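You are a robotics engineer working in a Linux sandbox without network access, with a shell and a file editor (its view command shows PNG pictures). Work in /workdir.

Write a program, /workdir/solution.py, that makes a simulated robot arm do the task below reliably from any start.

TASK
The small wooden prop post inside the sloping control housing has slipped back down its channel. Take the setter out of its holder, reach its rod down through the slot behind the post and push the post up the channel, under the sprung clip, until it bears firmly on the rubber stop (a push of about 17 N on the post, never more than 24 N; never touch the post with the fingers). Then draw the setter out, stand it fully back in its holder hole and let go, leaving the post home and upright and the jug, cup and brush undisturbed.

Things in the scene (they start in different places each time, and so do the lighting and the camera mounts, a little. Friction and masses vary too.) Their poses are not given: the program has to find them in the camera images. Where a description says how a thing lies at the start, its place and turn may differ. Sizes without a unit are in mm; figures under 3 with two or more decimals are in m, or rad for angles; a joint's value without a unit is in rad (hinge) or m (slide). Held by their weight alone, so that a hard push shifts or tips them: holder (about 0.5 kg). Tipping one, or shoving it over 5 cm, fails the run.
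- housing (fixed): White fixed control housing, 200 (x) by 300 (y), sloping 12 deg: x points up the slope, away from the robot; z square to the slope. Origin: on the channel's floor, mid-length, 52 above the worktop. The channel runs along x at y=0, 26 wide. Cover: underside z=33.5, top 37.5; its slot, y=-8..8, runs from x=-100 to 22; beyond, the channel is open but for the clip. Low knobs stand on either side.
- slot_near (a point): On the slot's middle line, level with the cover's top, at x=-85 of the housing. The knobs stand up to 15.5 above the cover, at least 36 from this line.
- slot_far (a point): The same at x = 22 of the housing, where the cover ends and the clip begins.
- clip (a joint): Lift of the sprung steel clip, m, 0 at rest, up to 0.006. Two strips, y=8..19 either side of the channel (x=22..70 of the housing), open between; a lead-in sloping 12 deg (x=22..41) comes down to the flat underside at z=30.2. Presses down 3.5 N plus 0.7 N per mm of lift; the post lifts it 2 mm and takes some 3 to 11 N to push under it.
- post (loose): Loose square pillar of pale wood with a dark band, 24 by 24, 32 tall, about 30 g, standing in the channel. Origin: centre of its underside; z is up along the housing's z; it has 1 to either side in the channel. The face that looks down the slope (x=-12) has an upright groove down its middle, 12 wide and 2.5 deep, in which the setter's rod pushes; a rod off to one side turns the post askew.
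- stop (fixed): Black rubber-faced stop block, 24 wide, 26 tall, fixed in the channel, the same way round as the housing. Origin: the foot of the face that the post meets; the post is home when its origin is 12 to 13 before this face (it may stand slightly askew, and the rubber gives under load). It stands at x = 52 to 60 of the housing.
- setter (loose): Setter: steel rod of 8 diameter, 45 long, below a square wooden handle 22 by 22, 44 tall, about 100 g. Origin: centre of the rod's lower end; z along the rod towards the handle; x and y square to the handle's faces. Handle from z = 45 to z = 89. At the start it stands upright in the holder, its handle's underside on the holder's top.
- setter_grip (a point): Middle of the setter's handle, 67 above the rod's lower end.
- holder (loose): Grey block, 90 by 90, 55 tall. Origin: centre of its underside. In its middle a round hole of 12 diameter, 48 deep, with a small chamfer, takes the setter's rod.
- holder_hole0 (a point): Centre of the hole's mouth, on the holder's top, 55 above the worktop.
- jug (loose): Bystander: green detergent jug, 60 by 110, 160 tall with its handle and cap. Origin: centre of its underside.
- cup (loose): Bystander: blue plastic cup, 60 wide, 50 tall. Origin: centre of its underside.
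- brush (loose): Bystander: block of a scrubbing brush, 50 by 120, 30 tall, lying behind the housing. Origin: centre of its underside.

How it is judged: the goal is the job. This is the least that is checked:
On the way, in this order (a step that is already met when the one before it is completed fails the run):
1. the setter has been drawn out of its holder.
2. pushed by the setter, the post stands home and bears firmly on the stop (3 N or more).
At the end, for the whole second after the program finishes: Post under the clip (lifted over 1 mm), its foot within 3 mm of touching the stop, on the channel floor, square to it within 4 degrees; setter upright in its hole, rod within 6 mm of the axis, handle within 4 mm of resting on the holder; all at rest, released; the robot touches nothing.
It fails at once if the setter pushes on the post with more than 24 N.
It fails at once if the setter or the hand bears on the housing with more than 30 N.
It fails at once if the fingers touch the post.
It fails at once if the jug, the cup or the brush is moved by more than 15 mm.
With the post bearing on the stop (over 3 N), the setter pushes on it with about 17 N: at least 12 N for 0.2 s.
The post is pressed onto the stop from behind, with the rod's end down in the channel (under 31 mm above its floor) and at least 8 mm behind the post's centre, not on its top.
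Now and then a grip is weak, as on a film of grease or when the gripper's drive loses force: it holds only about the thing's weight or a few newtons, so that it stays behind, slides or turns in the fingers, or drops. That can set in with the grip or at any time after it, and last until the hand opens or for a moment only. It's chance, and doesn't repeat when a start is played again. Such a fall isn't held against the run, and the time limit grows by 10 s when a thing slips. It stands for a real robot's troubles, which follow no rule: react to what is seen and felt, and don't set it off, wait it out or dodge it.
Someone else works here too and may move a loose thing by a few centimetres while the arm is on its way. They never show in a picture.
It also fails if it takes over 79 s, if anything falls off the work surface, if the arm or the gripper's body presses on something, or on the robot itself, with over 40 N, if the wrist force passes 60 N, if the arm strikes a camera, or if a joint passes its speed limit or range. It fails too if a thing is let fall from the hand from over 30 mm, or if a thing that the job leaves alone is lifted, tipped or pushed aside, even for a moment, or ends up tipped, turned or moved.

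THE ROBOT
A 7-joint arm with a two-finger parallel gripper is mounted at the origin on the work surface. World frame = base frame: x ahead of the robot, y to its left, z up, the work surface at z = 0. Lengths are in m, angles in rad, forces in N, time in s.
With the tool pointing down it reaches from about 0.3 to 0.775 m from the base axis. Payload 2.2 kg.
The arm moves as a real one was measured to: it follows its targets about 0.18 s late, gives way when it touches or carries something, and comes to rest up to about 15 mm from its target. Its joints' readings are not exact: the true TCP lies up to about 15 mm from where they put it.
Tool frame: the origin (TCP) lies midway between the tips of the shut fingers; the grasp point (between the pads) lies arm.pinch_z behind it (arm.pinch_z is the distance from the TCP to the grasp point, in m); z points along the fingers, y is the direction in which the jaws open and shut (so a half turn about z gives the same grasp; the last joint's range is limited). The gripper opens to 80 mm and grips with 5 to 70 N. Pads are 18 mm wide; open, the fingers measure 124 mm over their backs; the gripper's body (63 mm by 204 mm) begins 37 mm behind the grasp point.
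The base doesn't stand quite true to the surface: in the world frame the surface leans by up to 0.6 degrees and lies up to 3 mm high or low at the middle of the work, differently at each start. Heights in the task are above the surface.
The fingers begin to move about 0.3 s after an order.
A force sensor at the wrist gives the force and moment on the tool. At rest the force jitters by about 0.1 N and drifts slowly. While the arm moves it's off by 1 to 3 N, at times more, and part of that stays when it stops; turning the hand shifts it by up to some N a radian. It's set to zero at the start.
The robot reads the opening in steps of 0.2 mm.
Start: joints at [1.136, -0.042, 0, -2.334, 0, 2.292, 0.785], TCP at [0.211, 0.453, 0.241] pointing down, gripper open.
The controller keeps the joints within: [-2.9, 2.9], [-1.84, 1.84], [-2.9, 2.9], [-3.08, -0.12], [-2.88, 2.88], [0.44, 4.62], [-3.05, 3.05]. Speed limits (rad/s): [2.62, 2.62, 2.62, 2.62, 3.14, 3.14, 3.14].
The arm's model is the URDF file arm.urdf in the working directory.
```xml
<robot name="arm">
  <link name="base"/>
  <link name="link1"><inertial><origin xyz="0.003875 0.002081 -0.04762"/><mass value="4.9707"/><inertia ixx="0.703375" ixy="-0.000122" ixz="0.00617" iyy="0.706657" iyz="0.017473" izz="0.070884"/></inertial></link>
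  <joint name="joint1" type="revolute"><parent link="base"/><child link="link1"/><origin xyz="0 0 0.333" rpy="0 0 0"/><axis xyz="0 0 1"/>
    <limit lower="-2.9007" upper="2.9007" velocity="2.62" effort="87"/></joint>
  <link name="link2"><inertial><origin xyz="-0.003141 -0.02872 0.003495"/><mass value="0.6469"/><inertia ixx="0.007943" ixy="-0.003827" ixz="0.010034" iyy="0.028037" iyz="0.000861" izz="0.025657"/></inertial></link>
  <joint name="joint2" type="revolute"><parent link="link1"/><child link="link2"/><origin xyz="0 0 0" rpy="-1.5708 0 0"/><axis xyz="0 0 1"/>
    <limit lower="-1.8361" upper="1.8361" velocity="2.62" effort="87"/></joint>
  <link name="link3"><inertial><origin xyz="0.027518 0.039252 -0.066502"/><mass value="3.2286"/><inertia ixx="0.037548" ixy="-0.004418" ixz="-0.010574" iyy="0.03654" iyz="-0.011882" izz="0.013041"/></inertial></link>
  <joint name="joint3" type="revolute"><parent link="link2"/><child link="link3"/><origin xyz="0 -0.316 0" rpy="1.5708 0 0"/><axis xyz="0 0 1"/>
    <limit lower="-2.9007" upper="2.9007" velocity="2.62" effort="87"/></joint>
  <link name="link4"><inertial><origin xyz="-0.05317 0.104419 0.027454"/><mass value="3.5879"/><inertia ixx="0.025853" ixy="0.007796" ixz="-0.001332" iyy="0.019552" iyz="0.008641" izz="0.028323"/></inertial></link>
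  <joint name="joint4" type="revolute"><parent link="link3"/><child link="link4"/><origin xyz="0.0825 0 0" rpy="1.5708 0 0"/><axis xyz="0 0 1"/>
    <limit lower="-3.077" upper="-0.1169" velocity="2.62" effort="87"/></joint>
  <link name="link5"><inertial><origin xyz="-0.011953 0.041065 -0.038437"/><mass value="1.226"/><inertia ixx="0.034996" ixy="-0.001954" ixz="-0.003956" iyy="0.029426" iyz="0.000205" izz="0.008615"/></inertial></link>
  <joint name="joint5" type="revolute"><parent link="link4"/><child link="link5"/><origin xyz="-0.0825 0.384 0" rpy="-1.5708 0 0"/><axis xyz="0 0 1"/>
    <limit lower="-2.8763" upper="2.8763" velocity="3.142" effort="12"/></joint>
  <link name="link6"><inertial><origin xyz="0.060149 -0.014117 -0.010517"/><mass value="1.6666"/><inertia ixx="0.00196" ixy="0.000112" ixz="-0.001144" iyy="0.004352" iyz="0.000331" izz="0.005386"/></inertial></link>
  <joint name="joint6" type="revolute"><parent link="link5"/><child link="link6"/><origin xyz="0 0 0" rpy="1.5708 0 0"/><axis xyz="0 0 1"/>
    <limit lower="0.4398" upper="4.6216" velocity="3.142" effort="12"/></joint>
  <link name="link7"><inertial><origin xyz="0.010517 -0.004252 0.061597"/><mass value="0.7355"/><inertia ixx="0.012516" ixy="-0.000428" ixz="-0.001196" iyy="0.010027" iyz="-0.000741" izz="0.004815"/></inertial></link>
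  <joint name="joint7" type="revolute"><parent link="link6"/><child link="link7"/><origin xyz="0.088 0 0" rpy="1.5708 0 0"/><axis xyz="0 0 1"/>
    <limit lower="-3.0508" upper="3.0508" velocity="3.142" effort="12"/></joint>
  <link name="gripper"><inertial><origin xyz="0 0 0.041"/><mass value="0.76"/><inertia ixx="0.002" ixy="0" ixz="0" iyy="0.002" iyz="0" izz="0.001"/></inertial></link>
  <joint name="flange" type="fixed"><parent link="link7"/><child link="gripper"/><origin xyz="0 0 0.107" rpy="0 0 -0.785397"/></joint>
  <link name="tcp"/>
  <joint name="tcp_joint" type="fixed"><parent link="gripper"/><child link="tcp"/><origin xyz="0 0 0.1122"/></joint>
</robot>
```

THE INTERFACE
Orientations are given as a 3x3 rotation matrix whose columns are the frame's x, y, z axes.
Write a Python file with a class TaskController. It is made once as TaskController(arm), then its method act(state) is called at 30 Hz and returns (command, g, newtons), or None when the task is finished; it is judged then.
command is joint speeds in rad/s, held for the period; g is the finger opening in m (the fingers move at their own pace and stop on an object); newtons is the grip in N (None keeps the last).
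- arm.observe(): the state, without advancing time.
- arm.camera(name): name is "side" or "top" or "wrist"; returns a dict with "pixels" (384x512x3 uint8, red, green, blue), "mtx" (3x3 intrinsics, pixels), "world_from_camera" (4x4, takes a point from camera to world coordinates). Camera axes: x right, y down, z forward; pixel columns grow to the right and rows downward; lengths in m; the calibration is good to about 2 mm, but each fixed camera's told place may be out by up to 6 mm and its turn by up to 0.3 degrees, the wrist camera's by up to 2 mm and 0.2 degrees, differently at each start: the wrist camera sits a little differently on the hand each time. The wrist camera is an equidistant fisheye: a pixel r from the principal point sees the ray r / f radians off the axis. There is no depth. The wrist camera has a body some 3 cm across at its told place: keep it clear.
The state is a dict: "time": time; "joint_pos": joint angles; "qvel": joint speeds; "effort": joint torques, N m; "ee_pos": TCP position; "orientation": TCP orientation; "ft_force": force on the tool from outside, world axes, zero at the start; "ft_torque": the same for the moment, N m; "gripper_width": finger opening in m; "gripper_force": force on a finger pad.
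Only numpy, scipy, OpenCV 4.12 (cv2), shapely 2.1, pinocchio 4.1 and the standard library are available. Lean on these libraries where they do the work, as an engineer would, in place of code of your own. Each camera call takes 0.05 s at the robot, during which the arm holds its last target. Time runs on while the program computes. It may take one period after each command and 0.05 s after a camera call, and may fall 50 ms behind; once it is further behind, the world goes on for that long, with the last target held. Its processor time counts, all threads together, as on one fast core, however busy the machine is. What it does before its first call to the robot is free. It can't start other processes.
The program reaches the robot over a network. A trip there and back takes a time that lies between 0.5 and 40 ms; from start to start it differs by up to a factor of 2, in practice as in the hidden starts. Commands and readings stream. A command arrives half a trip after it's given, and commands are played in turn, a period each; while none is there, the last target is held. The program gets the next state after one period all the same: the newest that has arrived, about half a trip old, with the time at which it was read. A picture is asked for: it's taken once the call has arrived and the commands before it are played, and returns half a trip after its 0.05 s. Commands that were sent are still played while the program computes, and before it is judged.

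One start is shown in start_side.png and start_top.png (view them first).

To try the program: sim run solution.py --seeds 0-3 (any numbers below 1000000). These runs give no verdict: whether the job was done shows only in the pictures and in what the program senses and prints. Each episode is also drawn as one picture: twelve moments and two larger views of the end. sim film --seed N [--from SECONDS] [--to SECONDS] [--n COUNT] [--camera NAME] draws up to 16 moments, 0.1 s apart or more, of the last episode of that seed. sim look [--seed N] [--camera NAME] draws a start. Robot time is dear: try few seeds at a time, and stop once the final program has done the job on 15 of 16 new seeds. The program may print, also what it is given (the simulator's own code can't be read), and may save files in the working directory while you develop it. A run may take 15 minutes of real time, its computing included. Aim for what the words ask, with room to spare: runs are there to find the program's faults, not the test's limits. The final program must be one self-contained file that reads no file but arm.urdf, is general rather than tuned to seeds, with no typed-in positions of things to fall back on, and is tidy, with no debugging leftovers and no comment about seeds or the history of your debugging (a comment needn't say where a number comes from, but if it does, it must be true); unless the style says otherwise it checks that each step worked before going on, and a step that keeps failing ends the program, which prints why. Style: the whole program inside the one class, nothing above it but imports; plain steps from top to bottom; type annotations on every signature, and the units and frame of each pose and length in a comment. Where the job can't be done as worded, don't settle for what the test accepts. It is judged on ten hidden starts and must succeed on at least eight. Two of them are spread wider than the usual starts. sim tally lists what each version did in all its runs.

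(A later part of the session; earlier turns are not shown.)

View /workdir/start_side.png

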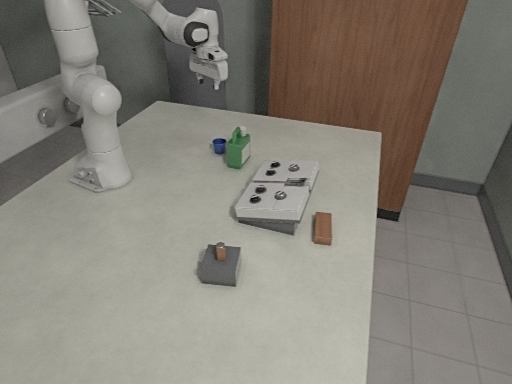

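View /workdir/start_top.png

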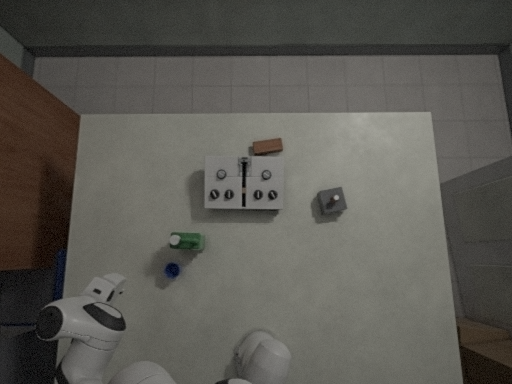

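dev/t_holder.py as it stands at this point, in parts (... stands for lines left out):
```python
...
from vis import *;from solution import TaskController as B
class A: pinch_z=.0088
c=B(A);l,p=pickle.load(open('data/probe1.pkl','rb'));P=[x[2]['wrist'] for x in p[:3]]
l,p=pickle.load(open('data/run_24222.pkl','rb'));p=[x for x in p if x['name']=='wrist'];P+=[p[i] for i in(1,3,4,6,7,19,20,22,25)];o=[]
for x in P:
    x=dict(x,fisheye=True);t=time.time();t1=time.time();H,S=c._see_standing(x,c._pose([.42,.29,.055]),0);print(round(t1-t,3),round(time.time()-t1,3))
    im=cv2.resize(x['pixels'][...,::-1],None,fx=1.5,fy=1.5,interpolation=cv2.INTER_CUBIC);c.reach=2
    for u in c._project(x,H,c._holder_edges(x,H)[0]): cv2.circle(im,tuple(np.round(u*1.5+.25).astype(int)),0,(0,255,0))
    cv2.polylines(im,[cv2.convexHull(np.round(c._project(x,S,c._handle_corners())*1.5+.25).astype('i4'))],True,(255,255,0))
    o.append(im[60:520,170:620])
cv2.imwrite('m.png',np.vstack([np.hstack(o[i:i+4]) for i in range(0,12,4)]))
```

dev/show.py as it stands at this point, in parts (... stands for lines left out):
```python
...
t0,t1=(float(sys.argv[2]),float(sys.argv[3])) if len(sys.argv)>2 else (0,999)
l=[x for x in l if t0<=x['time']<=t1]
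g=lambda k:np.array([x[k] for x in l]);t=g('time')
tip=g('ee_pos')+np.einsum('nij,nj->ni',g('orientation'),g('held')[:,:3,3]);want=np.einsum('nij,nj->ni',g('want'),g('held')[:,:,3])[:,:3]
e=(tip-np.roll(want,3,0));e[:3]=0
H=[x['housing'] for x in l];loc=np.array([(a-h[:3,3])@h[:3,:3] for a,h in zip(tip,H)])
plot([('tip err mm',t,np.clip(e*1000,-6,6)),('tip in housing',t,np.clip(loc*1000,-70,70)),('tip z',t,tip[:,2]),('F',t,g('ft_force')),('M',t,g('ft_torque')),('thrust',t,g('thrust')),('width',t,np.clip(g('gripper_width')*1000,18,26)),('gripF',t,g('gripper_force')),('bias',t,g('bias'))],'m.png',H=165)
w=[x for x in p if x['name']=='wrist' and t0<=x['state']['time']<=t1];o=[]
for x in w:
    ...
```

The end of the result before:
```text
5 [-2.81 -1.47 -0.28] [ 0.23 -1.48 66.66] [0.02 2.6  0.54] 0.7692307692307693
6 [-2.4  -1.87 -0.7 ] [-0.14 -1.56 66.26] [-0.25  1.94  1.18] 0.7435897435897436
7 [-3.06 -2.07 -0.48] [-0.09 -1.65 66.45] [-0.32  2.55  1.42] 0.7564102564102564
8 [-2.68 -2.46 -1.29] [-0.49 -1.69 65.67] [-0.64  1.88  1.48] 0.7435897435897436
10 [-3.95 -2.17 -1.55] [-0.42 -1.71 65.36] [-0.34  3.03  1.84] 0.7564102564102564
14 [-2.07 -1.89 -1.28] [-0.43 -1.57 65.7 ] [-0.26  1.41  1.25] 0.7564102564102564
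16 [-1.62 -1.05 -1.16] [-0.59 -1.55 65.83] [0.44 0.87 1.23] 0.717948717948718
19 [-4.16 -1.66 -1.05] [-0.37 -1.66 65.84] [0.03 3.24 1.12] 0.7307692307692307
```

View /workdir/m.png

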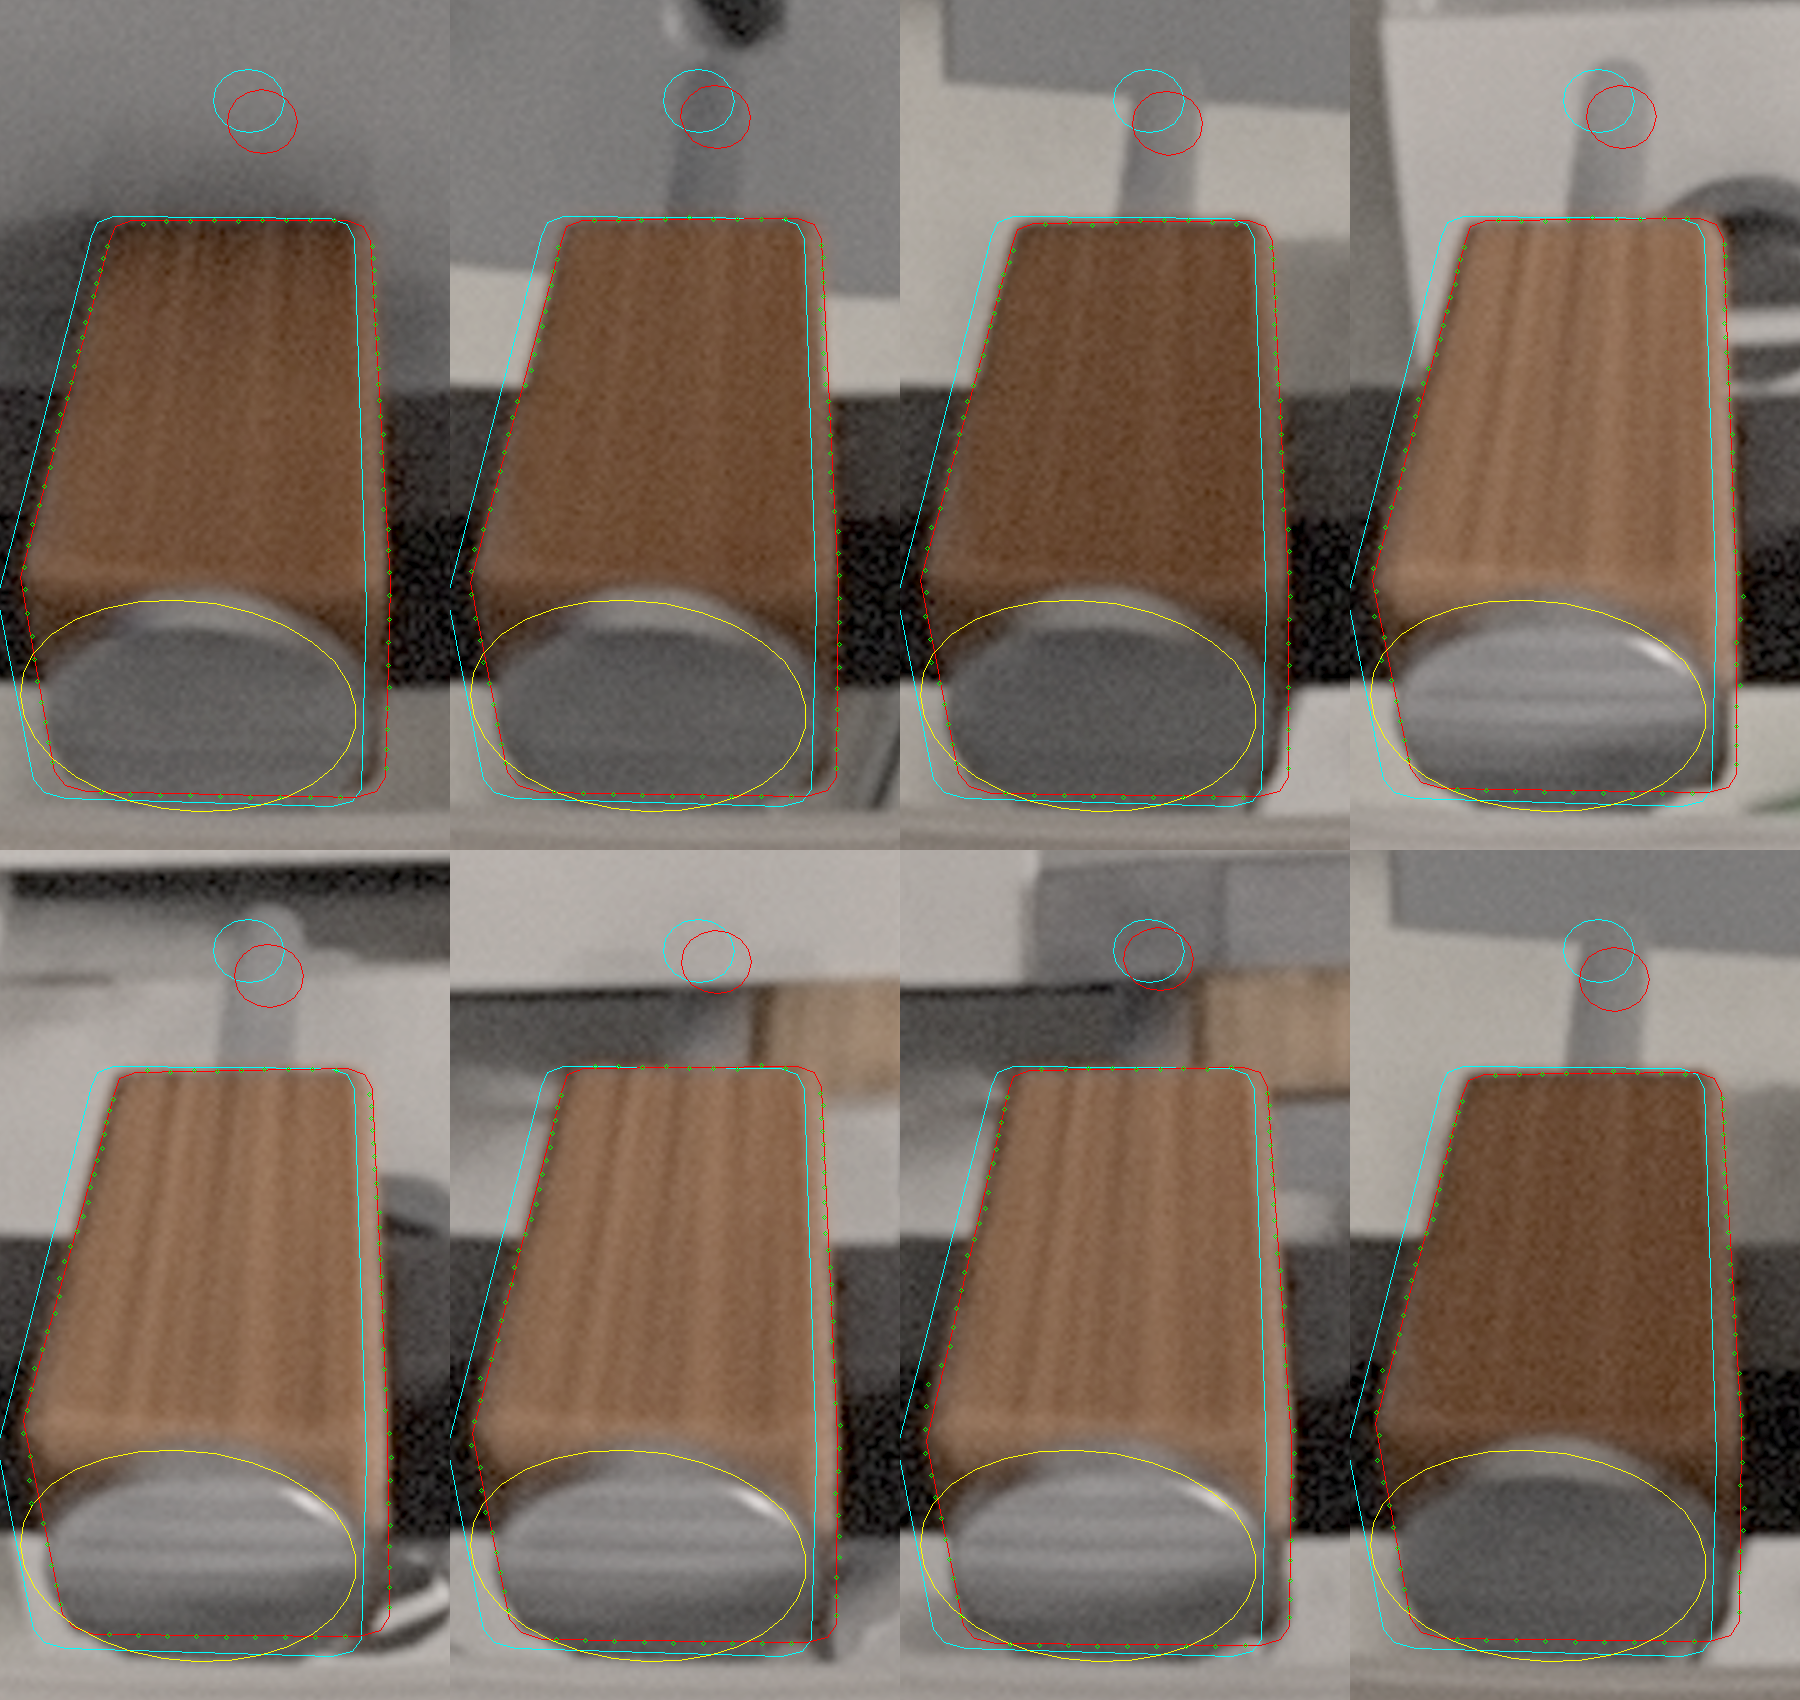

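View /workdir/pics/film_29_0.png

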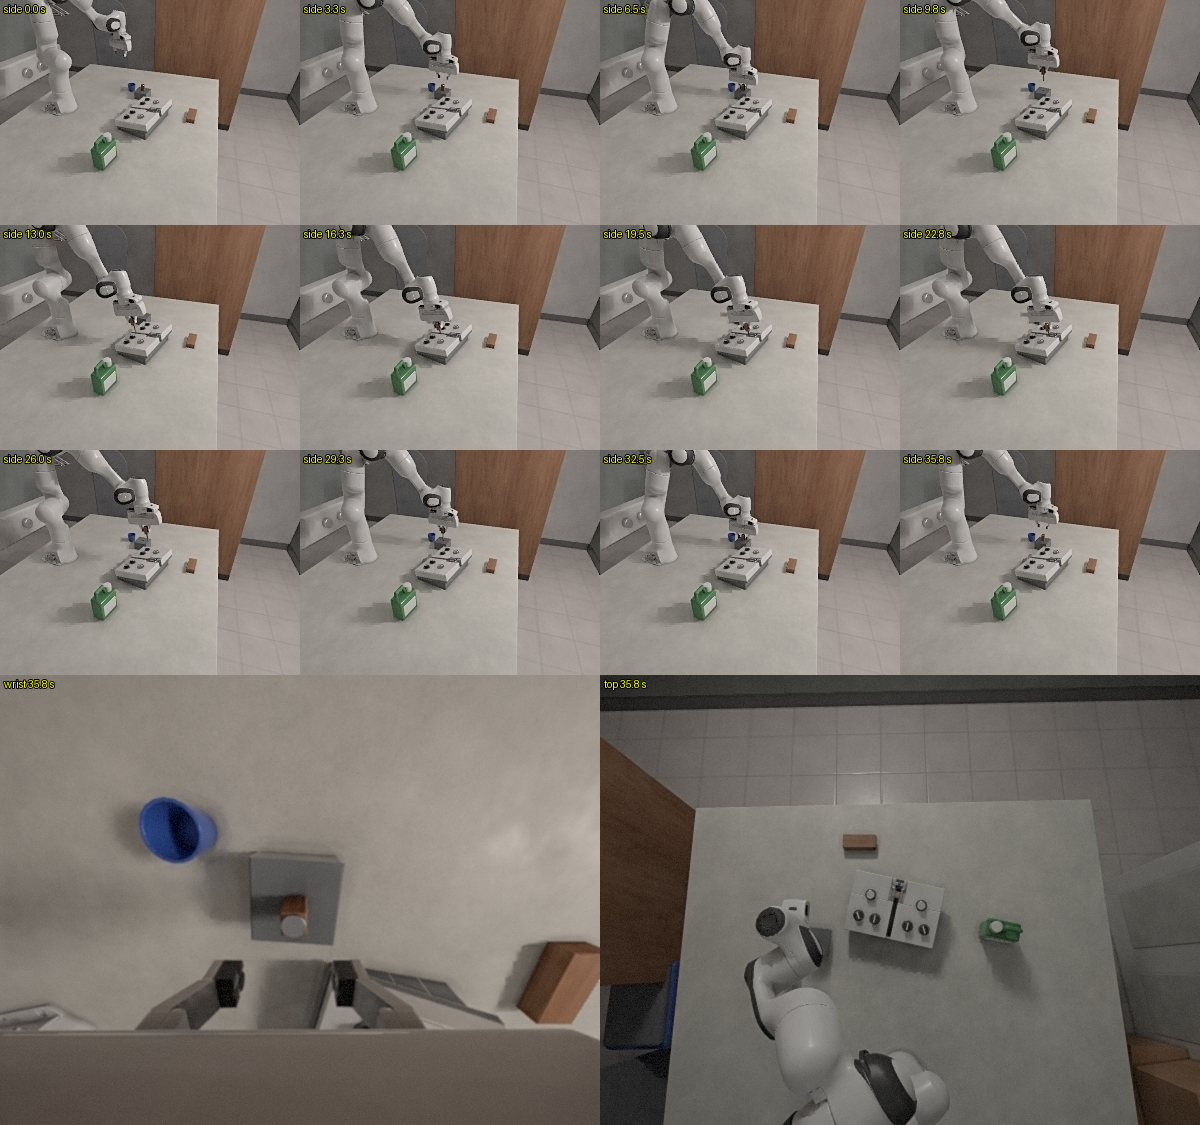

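```bash
cd /workdir; cp solution.py dev/v1.py; python3 - <<'E'
s=open('solution.py').read()
a=s.index("    def _job(self):");b=s.index("    # ---- motion")
s=s[:a]+'''    def _job(self):
        top, side = self.arm.camera("top"), self.arm.camera("side")
        self.mount = np.linalg.solve(self._hand(), self.arm.camera("wrist")["world_from_camera"])
        self.housing = self._spot_housing(top)
        self.heading = self._yaw(self.housing) + np.pi / 2
        self.hole = self._pose(self._spot_handle(top, side, [0.077]) - [0, 0, 0.022])
        yield from self._swing(self._holding(self._pose(self.hole[:3, 3] + [0, 0, 0.115], self.heading)))
        pushed = False
        for _ in range(4):
            if not (yield from self._take_setter()):
                continue
            if not pushed:
                pushed = yield from self._push_post()
            yield from self._put_back()
            if pushed:
                self._say("done")
                return
        raise RuntimeError("the post could not be pushed home")

    def _say(self, text):
        print(f"{self.state['time']:5.1f} s  {text}")

    def _take_setter(self):
        self.opening, self.held = 0.055, self.good_grip
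        yield from self._wait(0.2)
        for lift in (0.08, 0.035, 0.0):
            handle = self._see_standing(self._look())
            if not (yield from self._move(handle @ self._pose([0, 0, lift]) @ np.linalg.inv(self.held), 0.1 if lift else 0.05)):
                break
            yield from self._settle()
        else:
            handle = self._see_standing(self._look())
            seen = np.linalg.solve(self._hand(), handle)
            if np.linalg.norm(seen[:3, 3] - self.held[:3, 3]) < 0.004:
                self.opening = 0.0
                yield from self._wait(0.9)
                self.held = self._fit(self._look() | {"world_from_camera": self.mount}, seen,
                                      np.array([0.001, 0.003, 0.0002, 0.01, 0.001, 0.05]), self._handle_edges, (8, 4, 2))[0]
                print("grip", self.state["gripper_width"], self.state["gripper_force"], self.held[:3, 3].round(4))
                yield from self._shift([0, 0, 0.03], 0.05)
                if self._grip_holds(self._look()):
                    yield from self._shift([0, 0, 0.11], 0.15)
                    return True
                yield from self._shift([0, 0, -0.028], 0.03)
        self._say("the setter was not gripped; trying again")
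        self.opening = 0.055
        yield from self._wait(0.7)
        yield from self._shift([0, 0, 0.09])
        return False

    def _rod_in_slot(self, x, z):
        lean = self._pose([x, 0, z], 0, np.radians(4)) @ self._pose([0, 0, 0], np.pi / 2)
        return self._holding(self.housing @ lean)

    def _push_post(self):
        yield from self._swing(self._rod_in_slot(-0.05, 0.10))
        yield from self._wait(0.2)
        for height in (0.047, 0.044):
            picture = self._look()
            self._see_housing(picture, search=height > 0.045)
            if not self._grip_holds(picture):
                yield from self._shift([0, 0, 0.06])
                return False
            entry = np.clip(self._see_post(picture)[0] - 0.014, -0.092, 0.0)
            yield from self._move(self._rod_in_slot(entry, height))
            yield from self._settle()
        firm = False
        if (yield from self._move(self._rod_in_slot(entry, 0.015), 0.03)):
            firm = yield from self._press(entry)
        x = np.linalg.solve(self.housing, self._tip())[0, 3]
        yield from self._move(self._rod_in_slot(x, 0.055), 0.06, limit=15)
        picture = self._look()
        self._see_housing(picture)
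        self._grip_holds(picture)
        front = self._see_post(picture)[1]
        yield from self._shift([0, 0, 0.05], 0.15)
        return firm and front > 0.05

    def _press(self, aim):
        yield from self._wait(0.25)
        zero, free = np.mean(self.forces, axis=0), self.bias.copy()
        firm, speed, seen_at, start = 0.0, 0.0, -1.0, self.state["time"]
        while firm < 0.8 and self.state["time"] < start + 14:
            x = np.linalg.solve(self.housing, self._tip())[0, 3]
            force = (zero - self.state["ft_force"]) @ self.housing[:3, 0]
            if x > 0.042 or abs(self.state["gripper_width"] - 0.022) > 0.0015:
                break
            if x > seen_at + 0.014 and x < 0.022:
                picture, seen_at = self._look(), x
                self._see_housing(picture)
                if not self._grip_holds(picture):
                    break
            lead = np.clip(0.0012 * (17.5 - force), -0.004, 0.008)
            speed += 0.4 * (np.clip(5 * (x + lead - aim), -0.02, 0.025 if x < 0.018 else 0.012) - speed)
            aim += speed * self.DT
            self.plan = self._ik(self._rod_in_slot(aim, 0.015), self.plan)
            firm = firm + self.DT if force > 15.5 else 0.0
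            yield
        self._say(f"push ended at x = {1000 * x:.1f} mm with {force:.1f} N")
        unload = (free - self.bias) / 20
        for u in self._ramp(1.0):
            self.bias += unload * (u < 0.8)
            self.plan = self._ik(self._rod_in_slot(aim + u * (x - 0.009 - aim), 0.015), self.plan)
            yield
        return firm >= 0.8

    def _put_back(self):
        yield from self._swing(self._holding(self._pose(self.hole[:3, 3] + [0, 0, 0.09], self.heading)))
        for _ in range(3):
            yield from self._wait(0.2)
            for height in (0.035, 0.008):
                picture = self._look()
                self._grip_holds(picture)
                self._see_hole(picture)
                yield from self._move(self._holding(self._on_hole(height, self.heading)))
                yield from self._settle()
            if (yield from self._shift([0, 0, -0.018], 0.02, limit=4)):
                yield from self._shift([0, 0, -0.029], 0.05)
                yield from self._shift([0, 0, -0.010], 0.008, limit=3)
                depth = (self.hole - self._tip())[2, 3]
                print("depth", depth)
                if depth > 0.041:
                    break
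            yield from self._move(self._holding(self._on_hole(0.05, self.heading)))
        else:
            raise RuntimeError("the rod will not go into the holder")
        self.opening = 0.055
        yield from self._wait(0.8)
        yield from self._shift([0, 0, 0.08])
        yield from self._wait(0.2)
        self._see_standing(self._look())

    def _on_hole(self, height, yaw):
        return self.hole @ self._pose([0, 0, height], yaw - self._yaw(self.hole))

    def _tip(self):
        return self._hand() @ self.held @ self._pose([0, 0, -0.067])

    def _holding(self, tip):
        return tip @ self._pose([0, 0, 0.067]) @ np.linalg.inv(self.held)

'''+s[b:]
s=s.replace("""        self.held = self._pose([0, 0, 0.067 - arm.pinch_z]) @ np.diag([1, -1, -1, 1.0])
""","""        self.held = self.good_grip = self._pose([0, 0, -arm.pinch_z]) @ np.diag([1, -1, -1, 1.0])
        self.forces = deque(maxlen=4)
""").replace("        self.state = state\n","        self.state = state\n        self.forces.append(np.array(state['ft_force']))\n")
s=s.replace("(self._hand() @ self.held)[:3, 3] - self.data","self._tip()[:3, 3] - self.data")
s=s.replace("(self._fk(self.plan) - self._hand()) @ self.held[:, 3]","(self._fk(self.plan) - self._hand()) @ self.held @ [0, 0, -0.067, 1]")
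a=s.index("    def _move(self");b=s.index("    def _settle(")
s=s[:a]+'''    def _move(self, goal, speed=0.1, limit=8.0):
        start, zero, free = self._fk(self.plan), np.mean(self.forces, axis=0), self.bias.copy()
        shift, turn = goal[:3, 3] - start[:3, 3], pin.log3(start[:3, :3].T @ goal[:3, :3])
        for u in self._ramp(0.4 + max(np.linalg.norm(shift) / speed, np.linalg.norm(turn) / 0.9)):
            if min(np.linalg.norm(self.forces[k] - zero) for k in (-1, -2)) > limit:
                self.plan, self.bias = np.array(self.state["joint_pos"]), free
                self.trail.extend([self.plan] * 4)
                yield from self._wait(0.2)
                return False
            pose = pin.SE3(start[:3, :3] @ pin.exp3(u * turn), start[:3, 3] + u * shift).homogeneous
            self.plan = self._ik(pose, self.plan)
            yield
        return True

    def _shift(self, by, speed=0.1, limit=8.0):
        return (yield from self._move(self._pose(by) @ self._fk(self.plan), speed, limit))

'''+s[b:]
a=s.index("    def _see_housing(");b=s.index("    def _housing_edges(")
s=s[:a]+'''    def _see_housing(self, picture, search=False):
        guess, doubt, reaches = self.housing, np.array([0.003, 0.003, 0.002, 0.005, 0.005, 0.005]), (6, 3, 2)
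        if search:
            grid = self._grid(np.arange(-46, 47) * 0.004, np.arange(-46, 47) * 0.004, self.COVER)
            centre, yaw, _ = self._match_housing(picture, guess, grid, np.radians([-3, 0, 3]))
            guess = guess @ self._pose([*centre[:2], 0], yaw)
            doubt, reaches = np.array([0.01, 0.01, 0.015, 0.03, 0.03, 0.04]), (12, 8, 4, 2)
        pose, share = self._fit(picture, guess, doubt, self._housing_edges, reaches)
        print("housing", (np.linalg.solve(self.housing, pose)[:3, 3] * 1000).round(1), round(share, 2))
        self.housing = pose

    def _see_post(self, picture):
        xs = np.arange(-0.098, 0.068, 0.0005)
        strip = self._grid(xs, np.linspace(0.0, 0.004, 5), 0.032)
        profile = self._sample(self._redness(picture), picture, self.housing, strip).mean(axis=1)
        middle = np.convolve(profile, np.ones(48), "same").argmax()
        gaps = np.flatnonzero(profile < (profile[max(middle - 12, 0):middle + 12].mean() + np.median(profile)) / 2)
        rear, front = xs[max(gaps[gaps < middle], default=0)], xs[min(gaps[gaps > middle], default=-1)]
        print("post", round(rear, 4), round(front, 4), profile[middle].round(1), np.median(profile).round(1))
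        return rear, front

    @staticmethod
    def _redness(picture):
        rgb = cv2.GaussianBlur(picture["pixels"].astype(np.float32), (0, 0), 0.7)
        return rgb[..., 0] - rgb[..., 2]

'''+s[b:]
a=s.index("    def _handle_corners(");b=s.index("    def _see_holder(")
s=s[:a]+'''    def _handle_shape(self):
        signs = np.array([[x, y, z] for x in (1, -1) for y in (1, -1) for z in (1, -1)])
        ways = np.array([[1, 0, 0], [0, 1, 0], [0, 0, 1], [0.71, 0.71, 0], [0.71, 0, 0.71], [0, 0.71, 0.71]])
        wood = (signs[:, None] * ([0.009, 0.009, 0.019] + 0.002 * ways)).reshape(-1, 3) - [0, 0, 0.001]
        angle = np.linspace(0, 2 * np.pi, 32, endpoint=False)
        return wood, np.c_[0.0105 * np.cos(angle), 0.0105 * np.sin(angle), np.full(32, 0.020)]

'''+s[b:]
s=s.replace("        self.target = None\n","        self.target = None\n        self.wood, self.cap = self._handle_shape()\n")
a=s.index("    def _handle_edges(")
s=s[:a]+'''    def _handle_edges(self, picture, pose):
        eye = np.linalg.solve(pose, picture["world_from_camera"])[:3, 3]
        pixels = self._project(picture, pose, self.wood).astype(np.float32)
        hull = self.wood[cv2.convexHull(pixels, clockwise=True, returnPoints=False).ravel()]
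        outlines = [np.linspace(a, b, int(np.linalg.norm(a - b) / 0.002) + 1)[1:-1]
                    for a, b in zip(hull, np.roll(hull, -1, axis=0))
                    if np.linalg.norm(a - b) > 0.01 and (min(a[2], b[2]) < 0.015 or eye[2] < 0.02)]
        if eye[2] > 0.02:
            near = (self.cap[:, :2] @ eye[:2]).argmax()
            outlines.append(self.cap[(near - np.arange(-5, 6)) % 32])
        return self._seek(-self._redness(picture), picture, pose, outlines, 2.0)

    def _match_handle(self, picture, guess, spans):
        gain = (self._wood(picture)[::2, ::2] / 0.04 - 1.5).clip(-1, 1)
        free = np.flatnonzero(spans)

        def placed(x):
            return self._nudge(guess, np.bincount(free, x, 6) * spans)

        def cost(x):
            pose = placed(x)
            pixels = (self._project(picture, pose, np.vstack([self.cap[::2], self.wood])) * 8).astype(np.int32)
            mask = cv2.fillConvexPoly(np.zeros(gain.shape, np.uint8), cv2.convexHull(pixels[16:]), 1, shift=4)
            if (picture["world_from_camera"][:3, 3] - pose[:3, 3]) @ pose[:3, 2] > 0.02:
                cv2.fillConvexPoly(mask, pixels[:16], 0, shift=4)
            return -cv2.mean(gain, mask)[0] * cv2.countNonZero(mask)

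        best = differential_evolution(cost, [(-1, 1)] * len(free), popsize=8, maxiter=20, tol=0.02, polish=False, rng=0)
        return placed(best.x)

    def _on_plane(self, picture, pixel, z):
        u = (pixel - picture["mtx"][:2, 2]) / picture["mtx"][0, 0]
        angle = np.linalg.norm(u)
        camera = picture["world_from_camera"]
        ray = camera[:3, :3] @ np.r_[u * np.sinc(angle / np.pi), np.cos(angle)]
        return camera[:3, 3] + ray * (z - camera[2, 3]) / ray[2]

    def _find_handle(self, picture, expected):
        _, _, stats, centres = cv2.connectedComponentsWithStats((self._wood(picture) > 0.06).astype(np.uint8))
        spots = [self._on_plane(picture, c, expected[2]) for c, area in zip(centres[1:], stats[1:, 4]) if area > 50]
        spot = min(spots, key=lambda p: np.linalg.norm(p - expected), default=None)
        return spot if spot is not None and np.linalg.norm(spot - expected) < 0.09 else None

    def _see_standing(self, picture):
        spot = self._find_handle(picture, self.hole[:3, 3] + [0, 0, 0.022])
        if spot is None:
            raise RuntimeError("the setter is not in its holder")
        rough = self._match_handle(picture, self._pose(spot), np.array([0.018, 0.018, 0, 0, 0, 0.8]))
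        self.hole = self._see_holder(picture, [rough[:3, 3] - [0, 0, 0.022]])
        guess = self._on_hole(0.022, self._yaw(rough))
        pose, share = self._fit(picture, guess, np.array([0.002, 0.002, 0.0002, 0.002, 0.002, 0.3]), self._handle_edges, (6, 4, 2))
        print("handle", round(self._yaw(rough), 3), round(self._yaw(pose), 3), (pose[:3, 3] - guess[:3, 3]).round(4), round(share, 2))
        pose = pose @ self._pose([0, 0, 0], round((self.heading - self._yaw(pose)) / (np.pi / 2)) * np.pi / 2)
        self.heading = self._yaw(pose)
        return pose

    def _see_hole(self, picture):
        grid = self._grid(np.arange(-45, 46) * 0.002, np.arange(-45, 46) * 0.002, 0.0)
        shade = np.log(self._sample(self._light(picture), picture, self.hole, grid) + 3)
        ring = cv2.circle(np.zeros((13, 13), np.uint8), (6, 6), 6, 1)
        depth = cv2.erode(shade, ring) - cv2.blur(shade, (3, 3))
        peaks = np.argwhere(depth == cv2.dilate(depth, np.ones((9, 9), np.uint8)))
        peaks = sorted(peaks, key=lambda p: -depth[tuple(p)])[:3]
        print("hole", [(grid[tuple(p)][:2].round(3), depth[tuple(p)].round(2)) for p in peaks])
        self.hole = self._see_holder(picture, [(self.hole @ [*grid[tuple(p)], 1])[:3] for p in peaks])

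    def _grip_holds(self, picture):
        picture = picture | {"world_from_camera": self.mount}
        doubt = np.array([0.005, 0.002, 0.005, 0.01, 0.1, 0.01])
        pose, share = self._fit(picture, self.held, doubt, self._handle_edges, (6, 3, 2))
        if share < 0.5:
            guess = self._match_handle(picture, self.good_grip, np.array([0.025, 0, 0.035, 0, 1.2, 0]))
            pose, share = self._fit(picture, guess, doubt, self._handle_edges, (8, 4, 2))
        slip = (np.linalg.solve(self.held, pose) - np.eye(4)) @ [0, 0, -0.067, 1]
        print(f"held {self.state['time']:.1f}", (slip[:3] * 1000).round(1), round(share, 2), self.state["gripper_width"], round(self.state["gripper_force"], 1))
        if np.linalg.norm(slip) < 0.004:
            return True
        self._say("the setter slipped")
        if share < 0.3 or self.state["gripper_width"] < 0.01:
            raise RuntimeError("the setter is lost")
        self.held = pose
        return False
'''
s=s.replace("import least_squares","import differential_evolution, least_squares")
open('solution.py','w').write(s)
s=open('dev/t_holder.py').read()
s=s.replace("H,S=c._see_standing(x,c._pose([.42,.29,.055]),0)","c.hole=c._pose([.42,.29,.055]);c.heading=0;S=c._see_standing(x);H=c.hole").replace("c._handle_corners()","c.wood").replace("(1,3,4,6,7,19,20,22,25)","(1,2,3,4,5,24,25,26,26)")
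open('dev/t_holder.py','w').write(s)
s=open('dev/show.py').read()
s=s.replace("g('held')[:,:3,3]","(g('held')@[0,0,-.067,1])[:,:3]").replace("g('held')[:,:,3]","g('held')@[0,0,-.067,1]").replace("('thrust',t,g('thrust')),","")
open('dev/show.py','w').write(s)
E
python3 dev/t_holder.py
cat > dev/t_held.py <<'E'
import sys,time;sys.path.insert(0,'dev');sys.path.insert(0,'.')
from vis import *;from solution import TaskController as B
np.set_printoptions(precision=2,suppress=True,linewidth=150)
class A: pinch_z=.0088
c=B(A);l,p=pickle.load(open('data/run_24222.pkl','rb'));p=[x for x in p if x['name']=='wrist'];c.state=p[0]['state'];c.mount=mount=np.linalg.inv(c._hand())@p[0]['world_from_camera'];o=[]
for i in (5,6,7,8,10,14,16,19):
    x=dict(p[i],fisheye=True,world_from_camera=mount);c.state=x['state'];c.held=c.good_grip
    t=time.time();g=c._match_handle(x, c.good_grip, np.array([0.025, 0, 0.035, 0, 1.2, 0]));t1=time.time()
    S,sh=c._fit(x,c.held,np.array([.005,.002,.005,.01,.1,.01]),c._handle_edges,(6,4,2));t2=time.time()
    D=np.linalg.inv(c.held)@S;print(i,D[:3,3]*1000,(D@[0,0,-.067,1])[:3]*1000,np.degrees(pin.log3(D[:3,:3])),sh,round(t1-t,3),round(t2-t1,3))
    k=5;im=cv2.resize(x['pixels'][...,::-1],None,fx=k,fy=k,interpolation=cv2.INTER_CUBIC);im=(255*(im/255)**.7).astype('u1');f=lambda u:np.round(u*k+(k-1)/2).astype('i4')
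    for T,col in((g,(255,255,0)),(S,(0,0,255))):
        cv2.polylines(im,[cv2.convexHull(f(c._project(x,T,c.wood)))],True,col)
        cv2.polylines(im,[f(c._project(x,T,circle([0,0,-.067],.004,16)[:,0]))],True,col)
    cv2.polylines(im,[f(c._project(x,S,c.cap))],True,(0,255,255))
    for u in c._handle_edges(x,S)[1]:cv2.circle(im,f(u),2,(0,255,0))
    o.append(im[200*k:370*k,190*k:280*k])
cv2.imwrite('m2.png',np.vstack([np.hstack(o[i:i+4]) for i in range(0,8,4)]))
for i in (6,7,19,20): c.hole=c._pose([.42,.29,.065]);c._see_hole(dict(p[i],fisheye=True))
for i in (8,9,17,18): c.housing=p[i+1]['housing'];c._see_post(dict(p[i],fisheye=True))
E
python3 dev/t_held.py
```

View /workdir/m2.png

```text
holder 0.45 [0.4436 0.2762 0.079 ] [0.4429 0.2763 0.0686] -0.102 0.84
handle -0.009 0.003 [ 0.0007 -0.0001  0.    ] 0.84
0.0 0.38
holder 0.48 [0.4416 0.2765 0.073 ] [0.4407 0.277  0.0681] -0.1 0.9
handle -0.01 0.097 [ 0.0012 -0.0007  0.    ] 0.9
0.0 0.295
holder 0.47 [0.4377 0.2772 0.067 ] [0.4393 0.2775 0.0679] -0.1 0.97
handle 0.162 0.065 [ 0.0011 -0.0002  0.    ] 0.91
0.0 0.25
holder 0.42 [0.4447 0.2738 0.073 ] [0.446  0.2745 0.0696] -0.104 0.97
handle 0.078 0.084 [ 0.0003 -0.0007 -0.    ] 0.9
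0.0 0.265
holder 0.4 [0.4438 0.2755 0.073 ] [0.4449 0.2758 0.0686] -0.104 1.0
handle 0.106 0.053 [-0.0001 -0.0009  0.    ] 0.88
0.0 0.26
holder 0.33 [0.4421 0.2728 0.067 ] [0.4438 0.2766 0.068 ] -0.1 0.83
handle 0.189 0.039 [-0.0003 -0.0014  0.0001] 0.83
0.0 0.243
holder 0.28 [0.4418 0.277  0.073 ] [0.4433 0.2769 0.0687] -0.112 0.45
handle 0.363 0.01 [-0.001  -0.0001  0.0001] 0.57
0.0 0.283
holder 0.36 [0.444  0.2781 0.073 ] [0.4433 0.2769 0.0677] -0.099 0.6
handle 0.697 0.335 [-0.0004 -0.0015  0.    ] 0.38
0.0 0.288
holder 0.33 [0.4445 0.2769 0.073 ] [0.4435 0.2771 0.0679] -0.099 0.64
handle 0.597 0.32 [ 0.0001 -0.0014  0.    ] 0.29
0.0 0.245
holder 0.33 [0.4441 0.2766 0.073 ] [0.4437 0.2768 0.0685] -0.107 0.49
handle 0.314 0.033 [ 0.0014 -0.0005  0.    ] 0.43
0.0 0.299
holder 0.38 [0.4462 0.2731 0.067 ] [0.4453 0.2759 0.0687] -0.102 0.99
handle -0.042 -0.094 [ 0.0012 -0.0017  0.    ] 0.9
0.0 0.284
holder 0.38 [0.4462 0.2731 0.067 ] [0.4453 0.2759 0.0687] -0.102 0.99
handle -0.042 -0.094 [ 0.0012 -0.0017  0.    ] 0.9
0.0 0.268
5 [ 0.35 -1.39  0.44] [  2.49  -1.98 -66.52] [-0.5  -1.83  0.05] 0.9411764705882353 0.184 0.055
6 [-0.42 -1.3  -0.8 ] [  2.57  -1.7  -67.73] [-0.34 -2.56 -0.02] 0.7647058823529411 0.164 0.044
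7 [-0.29 -1.38 -0.37] [  1.94  -2.04 -67.32] [-0.57 -1.91  0.03] 0.7843137254901961 0.135 0.039
8 [-0.5  -1.45 -0.83] [  2.8   -1.97 -67.75] [-0.45 -2.83  0.08] 0.7254901960784313 0.148 0.044
10 [-0.05 -1.36 -0.06] [  2.94  -1.71 -66.99] [-0.3  -2.56 -0.  ] 0.803921568627451 0.153 0.045
14 [-0.37 -1.31 -0.86] [  3.11  -1.52 -67.77] [-0.18 -2.98 -0.05] 0.7450980392156863 0.147 0.04
16 [-0.92 -1.34 -1.57] [  2.56  -1.23 -68.48] [ 0.1  -2.97 -0.06] 0.8627450980392157 0.173 0.037
19 [-0.35 -1.43 -0.38] [  1.73  -1.75 -67.35] [-0.27 -1.78 -0.02] 0.7647058823529411 0.168 0.052
hole [(array([ 0.03, -0.01]), np.float32(1.64)), (array([ 0.05, -0.09]), np.float32(0.81)), (array([-0.02, -0.09]), np.float32(0.27))]
holder 0.27 [0.45 0.28 0.08] [0.45 0.28 0.07] -0.102 0.72
hole [(array([ 0.03, -0.02]), np.float32(1.8)), (array([-0.08,  0.07]), np.float32(0.05)), (array([ 0.08, -0.09]), np.float32(0.03))]
holder 0.29 [0.45 0.27 0.07] [0.45 0.27 0.07] -0.106 0.94
hole [(array([ 0.03, -0.02]), np.float32(1.73)), (array([-0.08,  0.07]), np.float32(0.12)), (array([-0.08,  0.04]), np.float32(0.11))]
holder 0.28 [0.45 0.28 0.08] [0.45 0.28 0.08] -0.111 0.7
hole [(array([ 0.03, -0.02]), np.float32(2.0)), (array([-0.02, -0.09]), np.float32(0.3)), (array([-0.04,  0.06]), np.float32(0.09))]
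holder 0.25 [0.45 0.27 0.07] [0.45 0.28 0.07] -0.103 0.89
post -0.025 0.0 47.7 2.8
post -0.028 0.0 47.7 3.3
post 0.0355 0.059 48.1 5.5
post 0.037 0.0615 40.5 3.6
```

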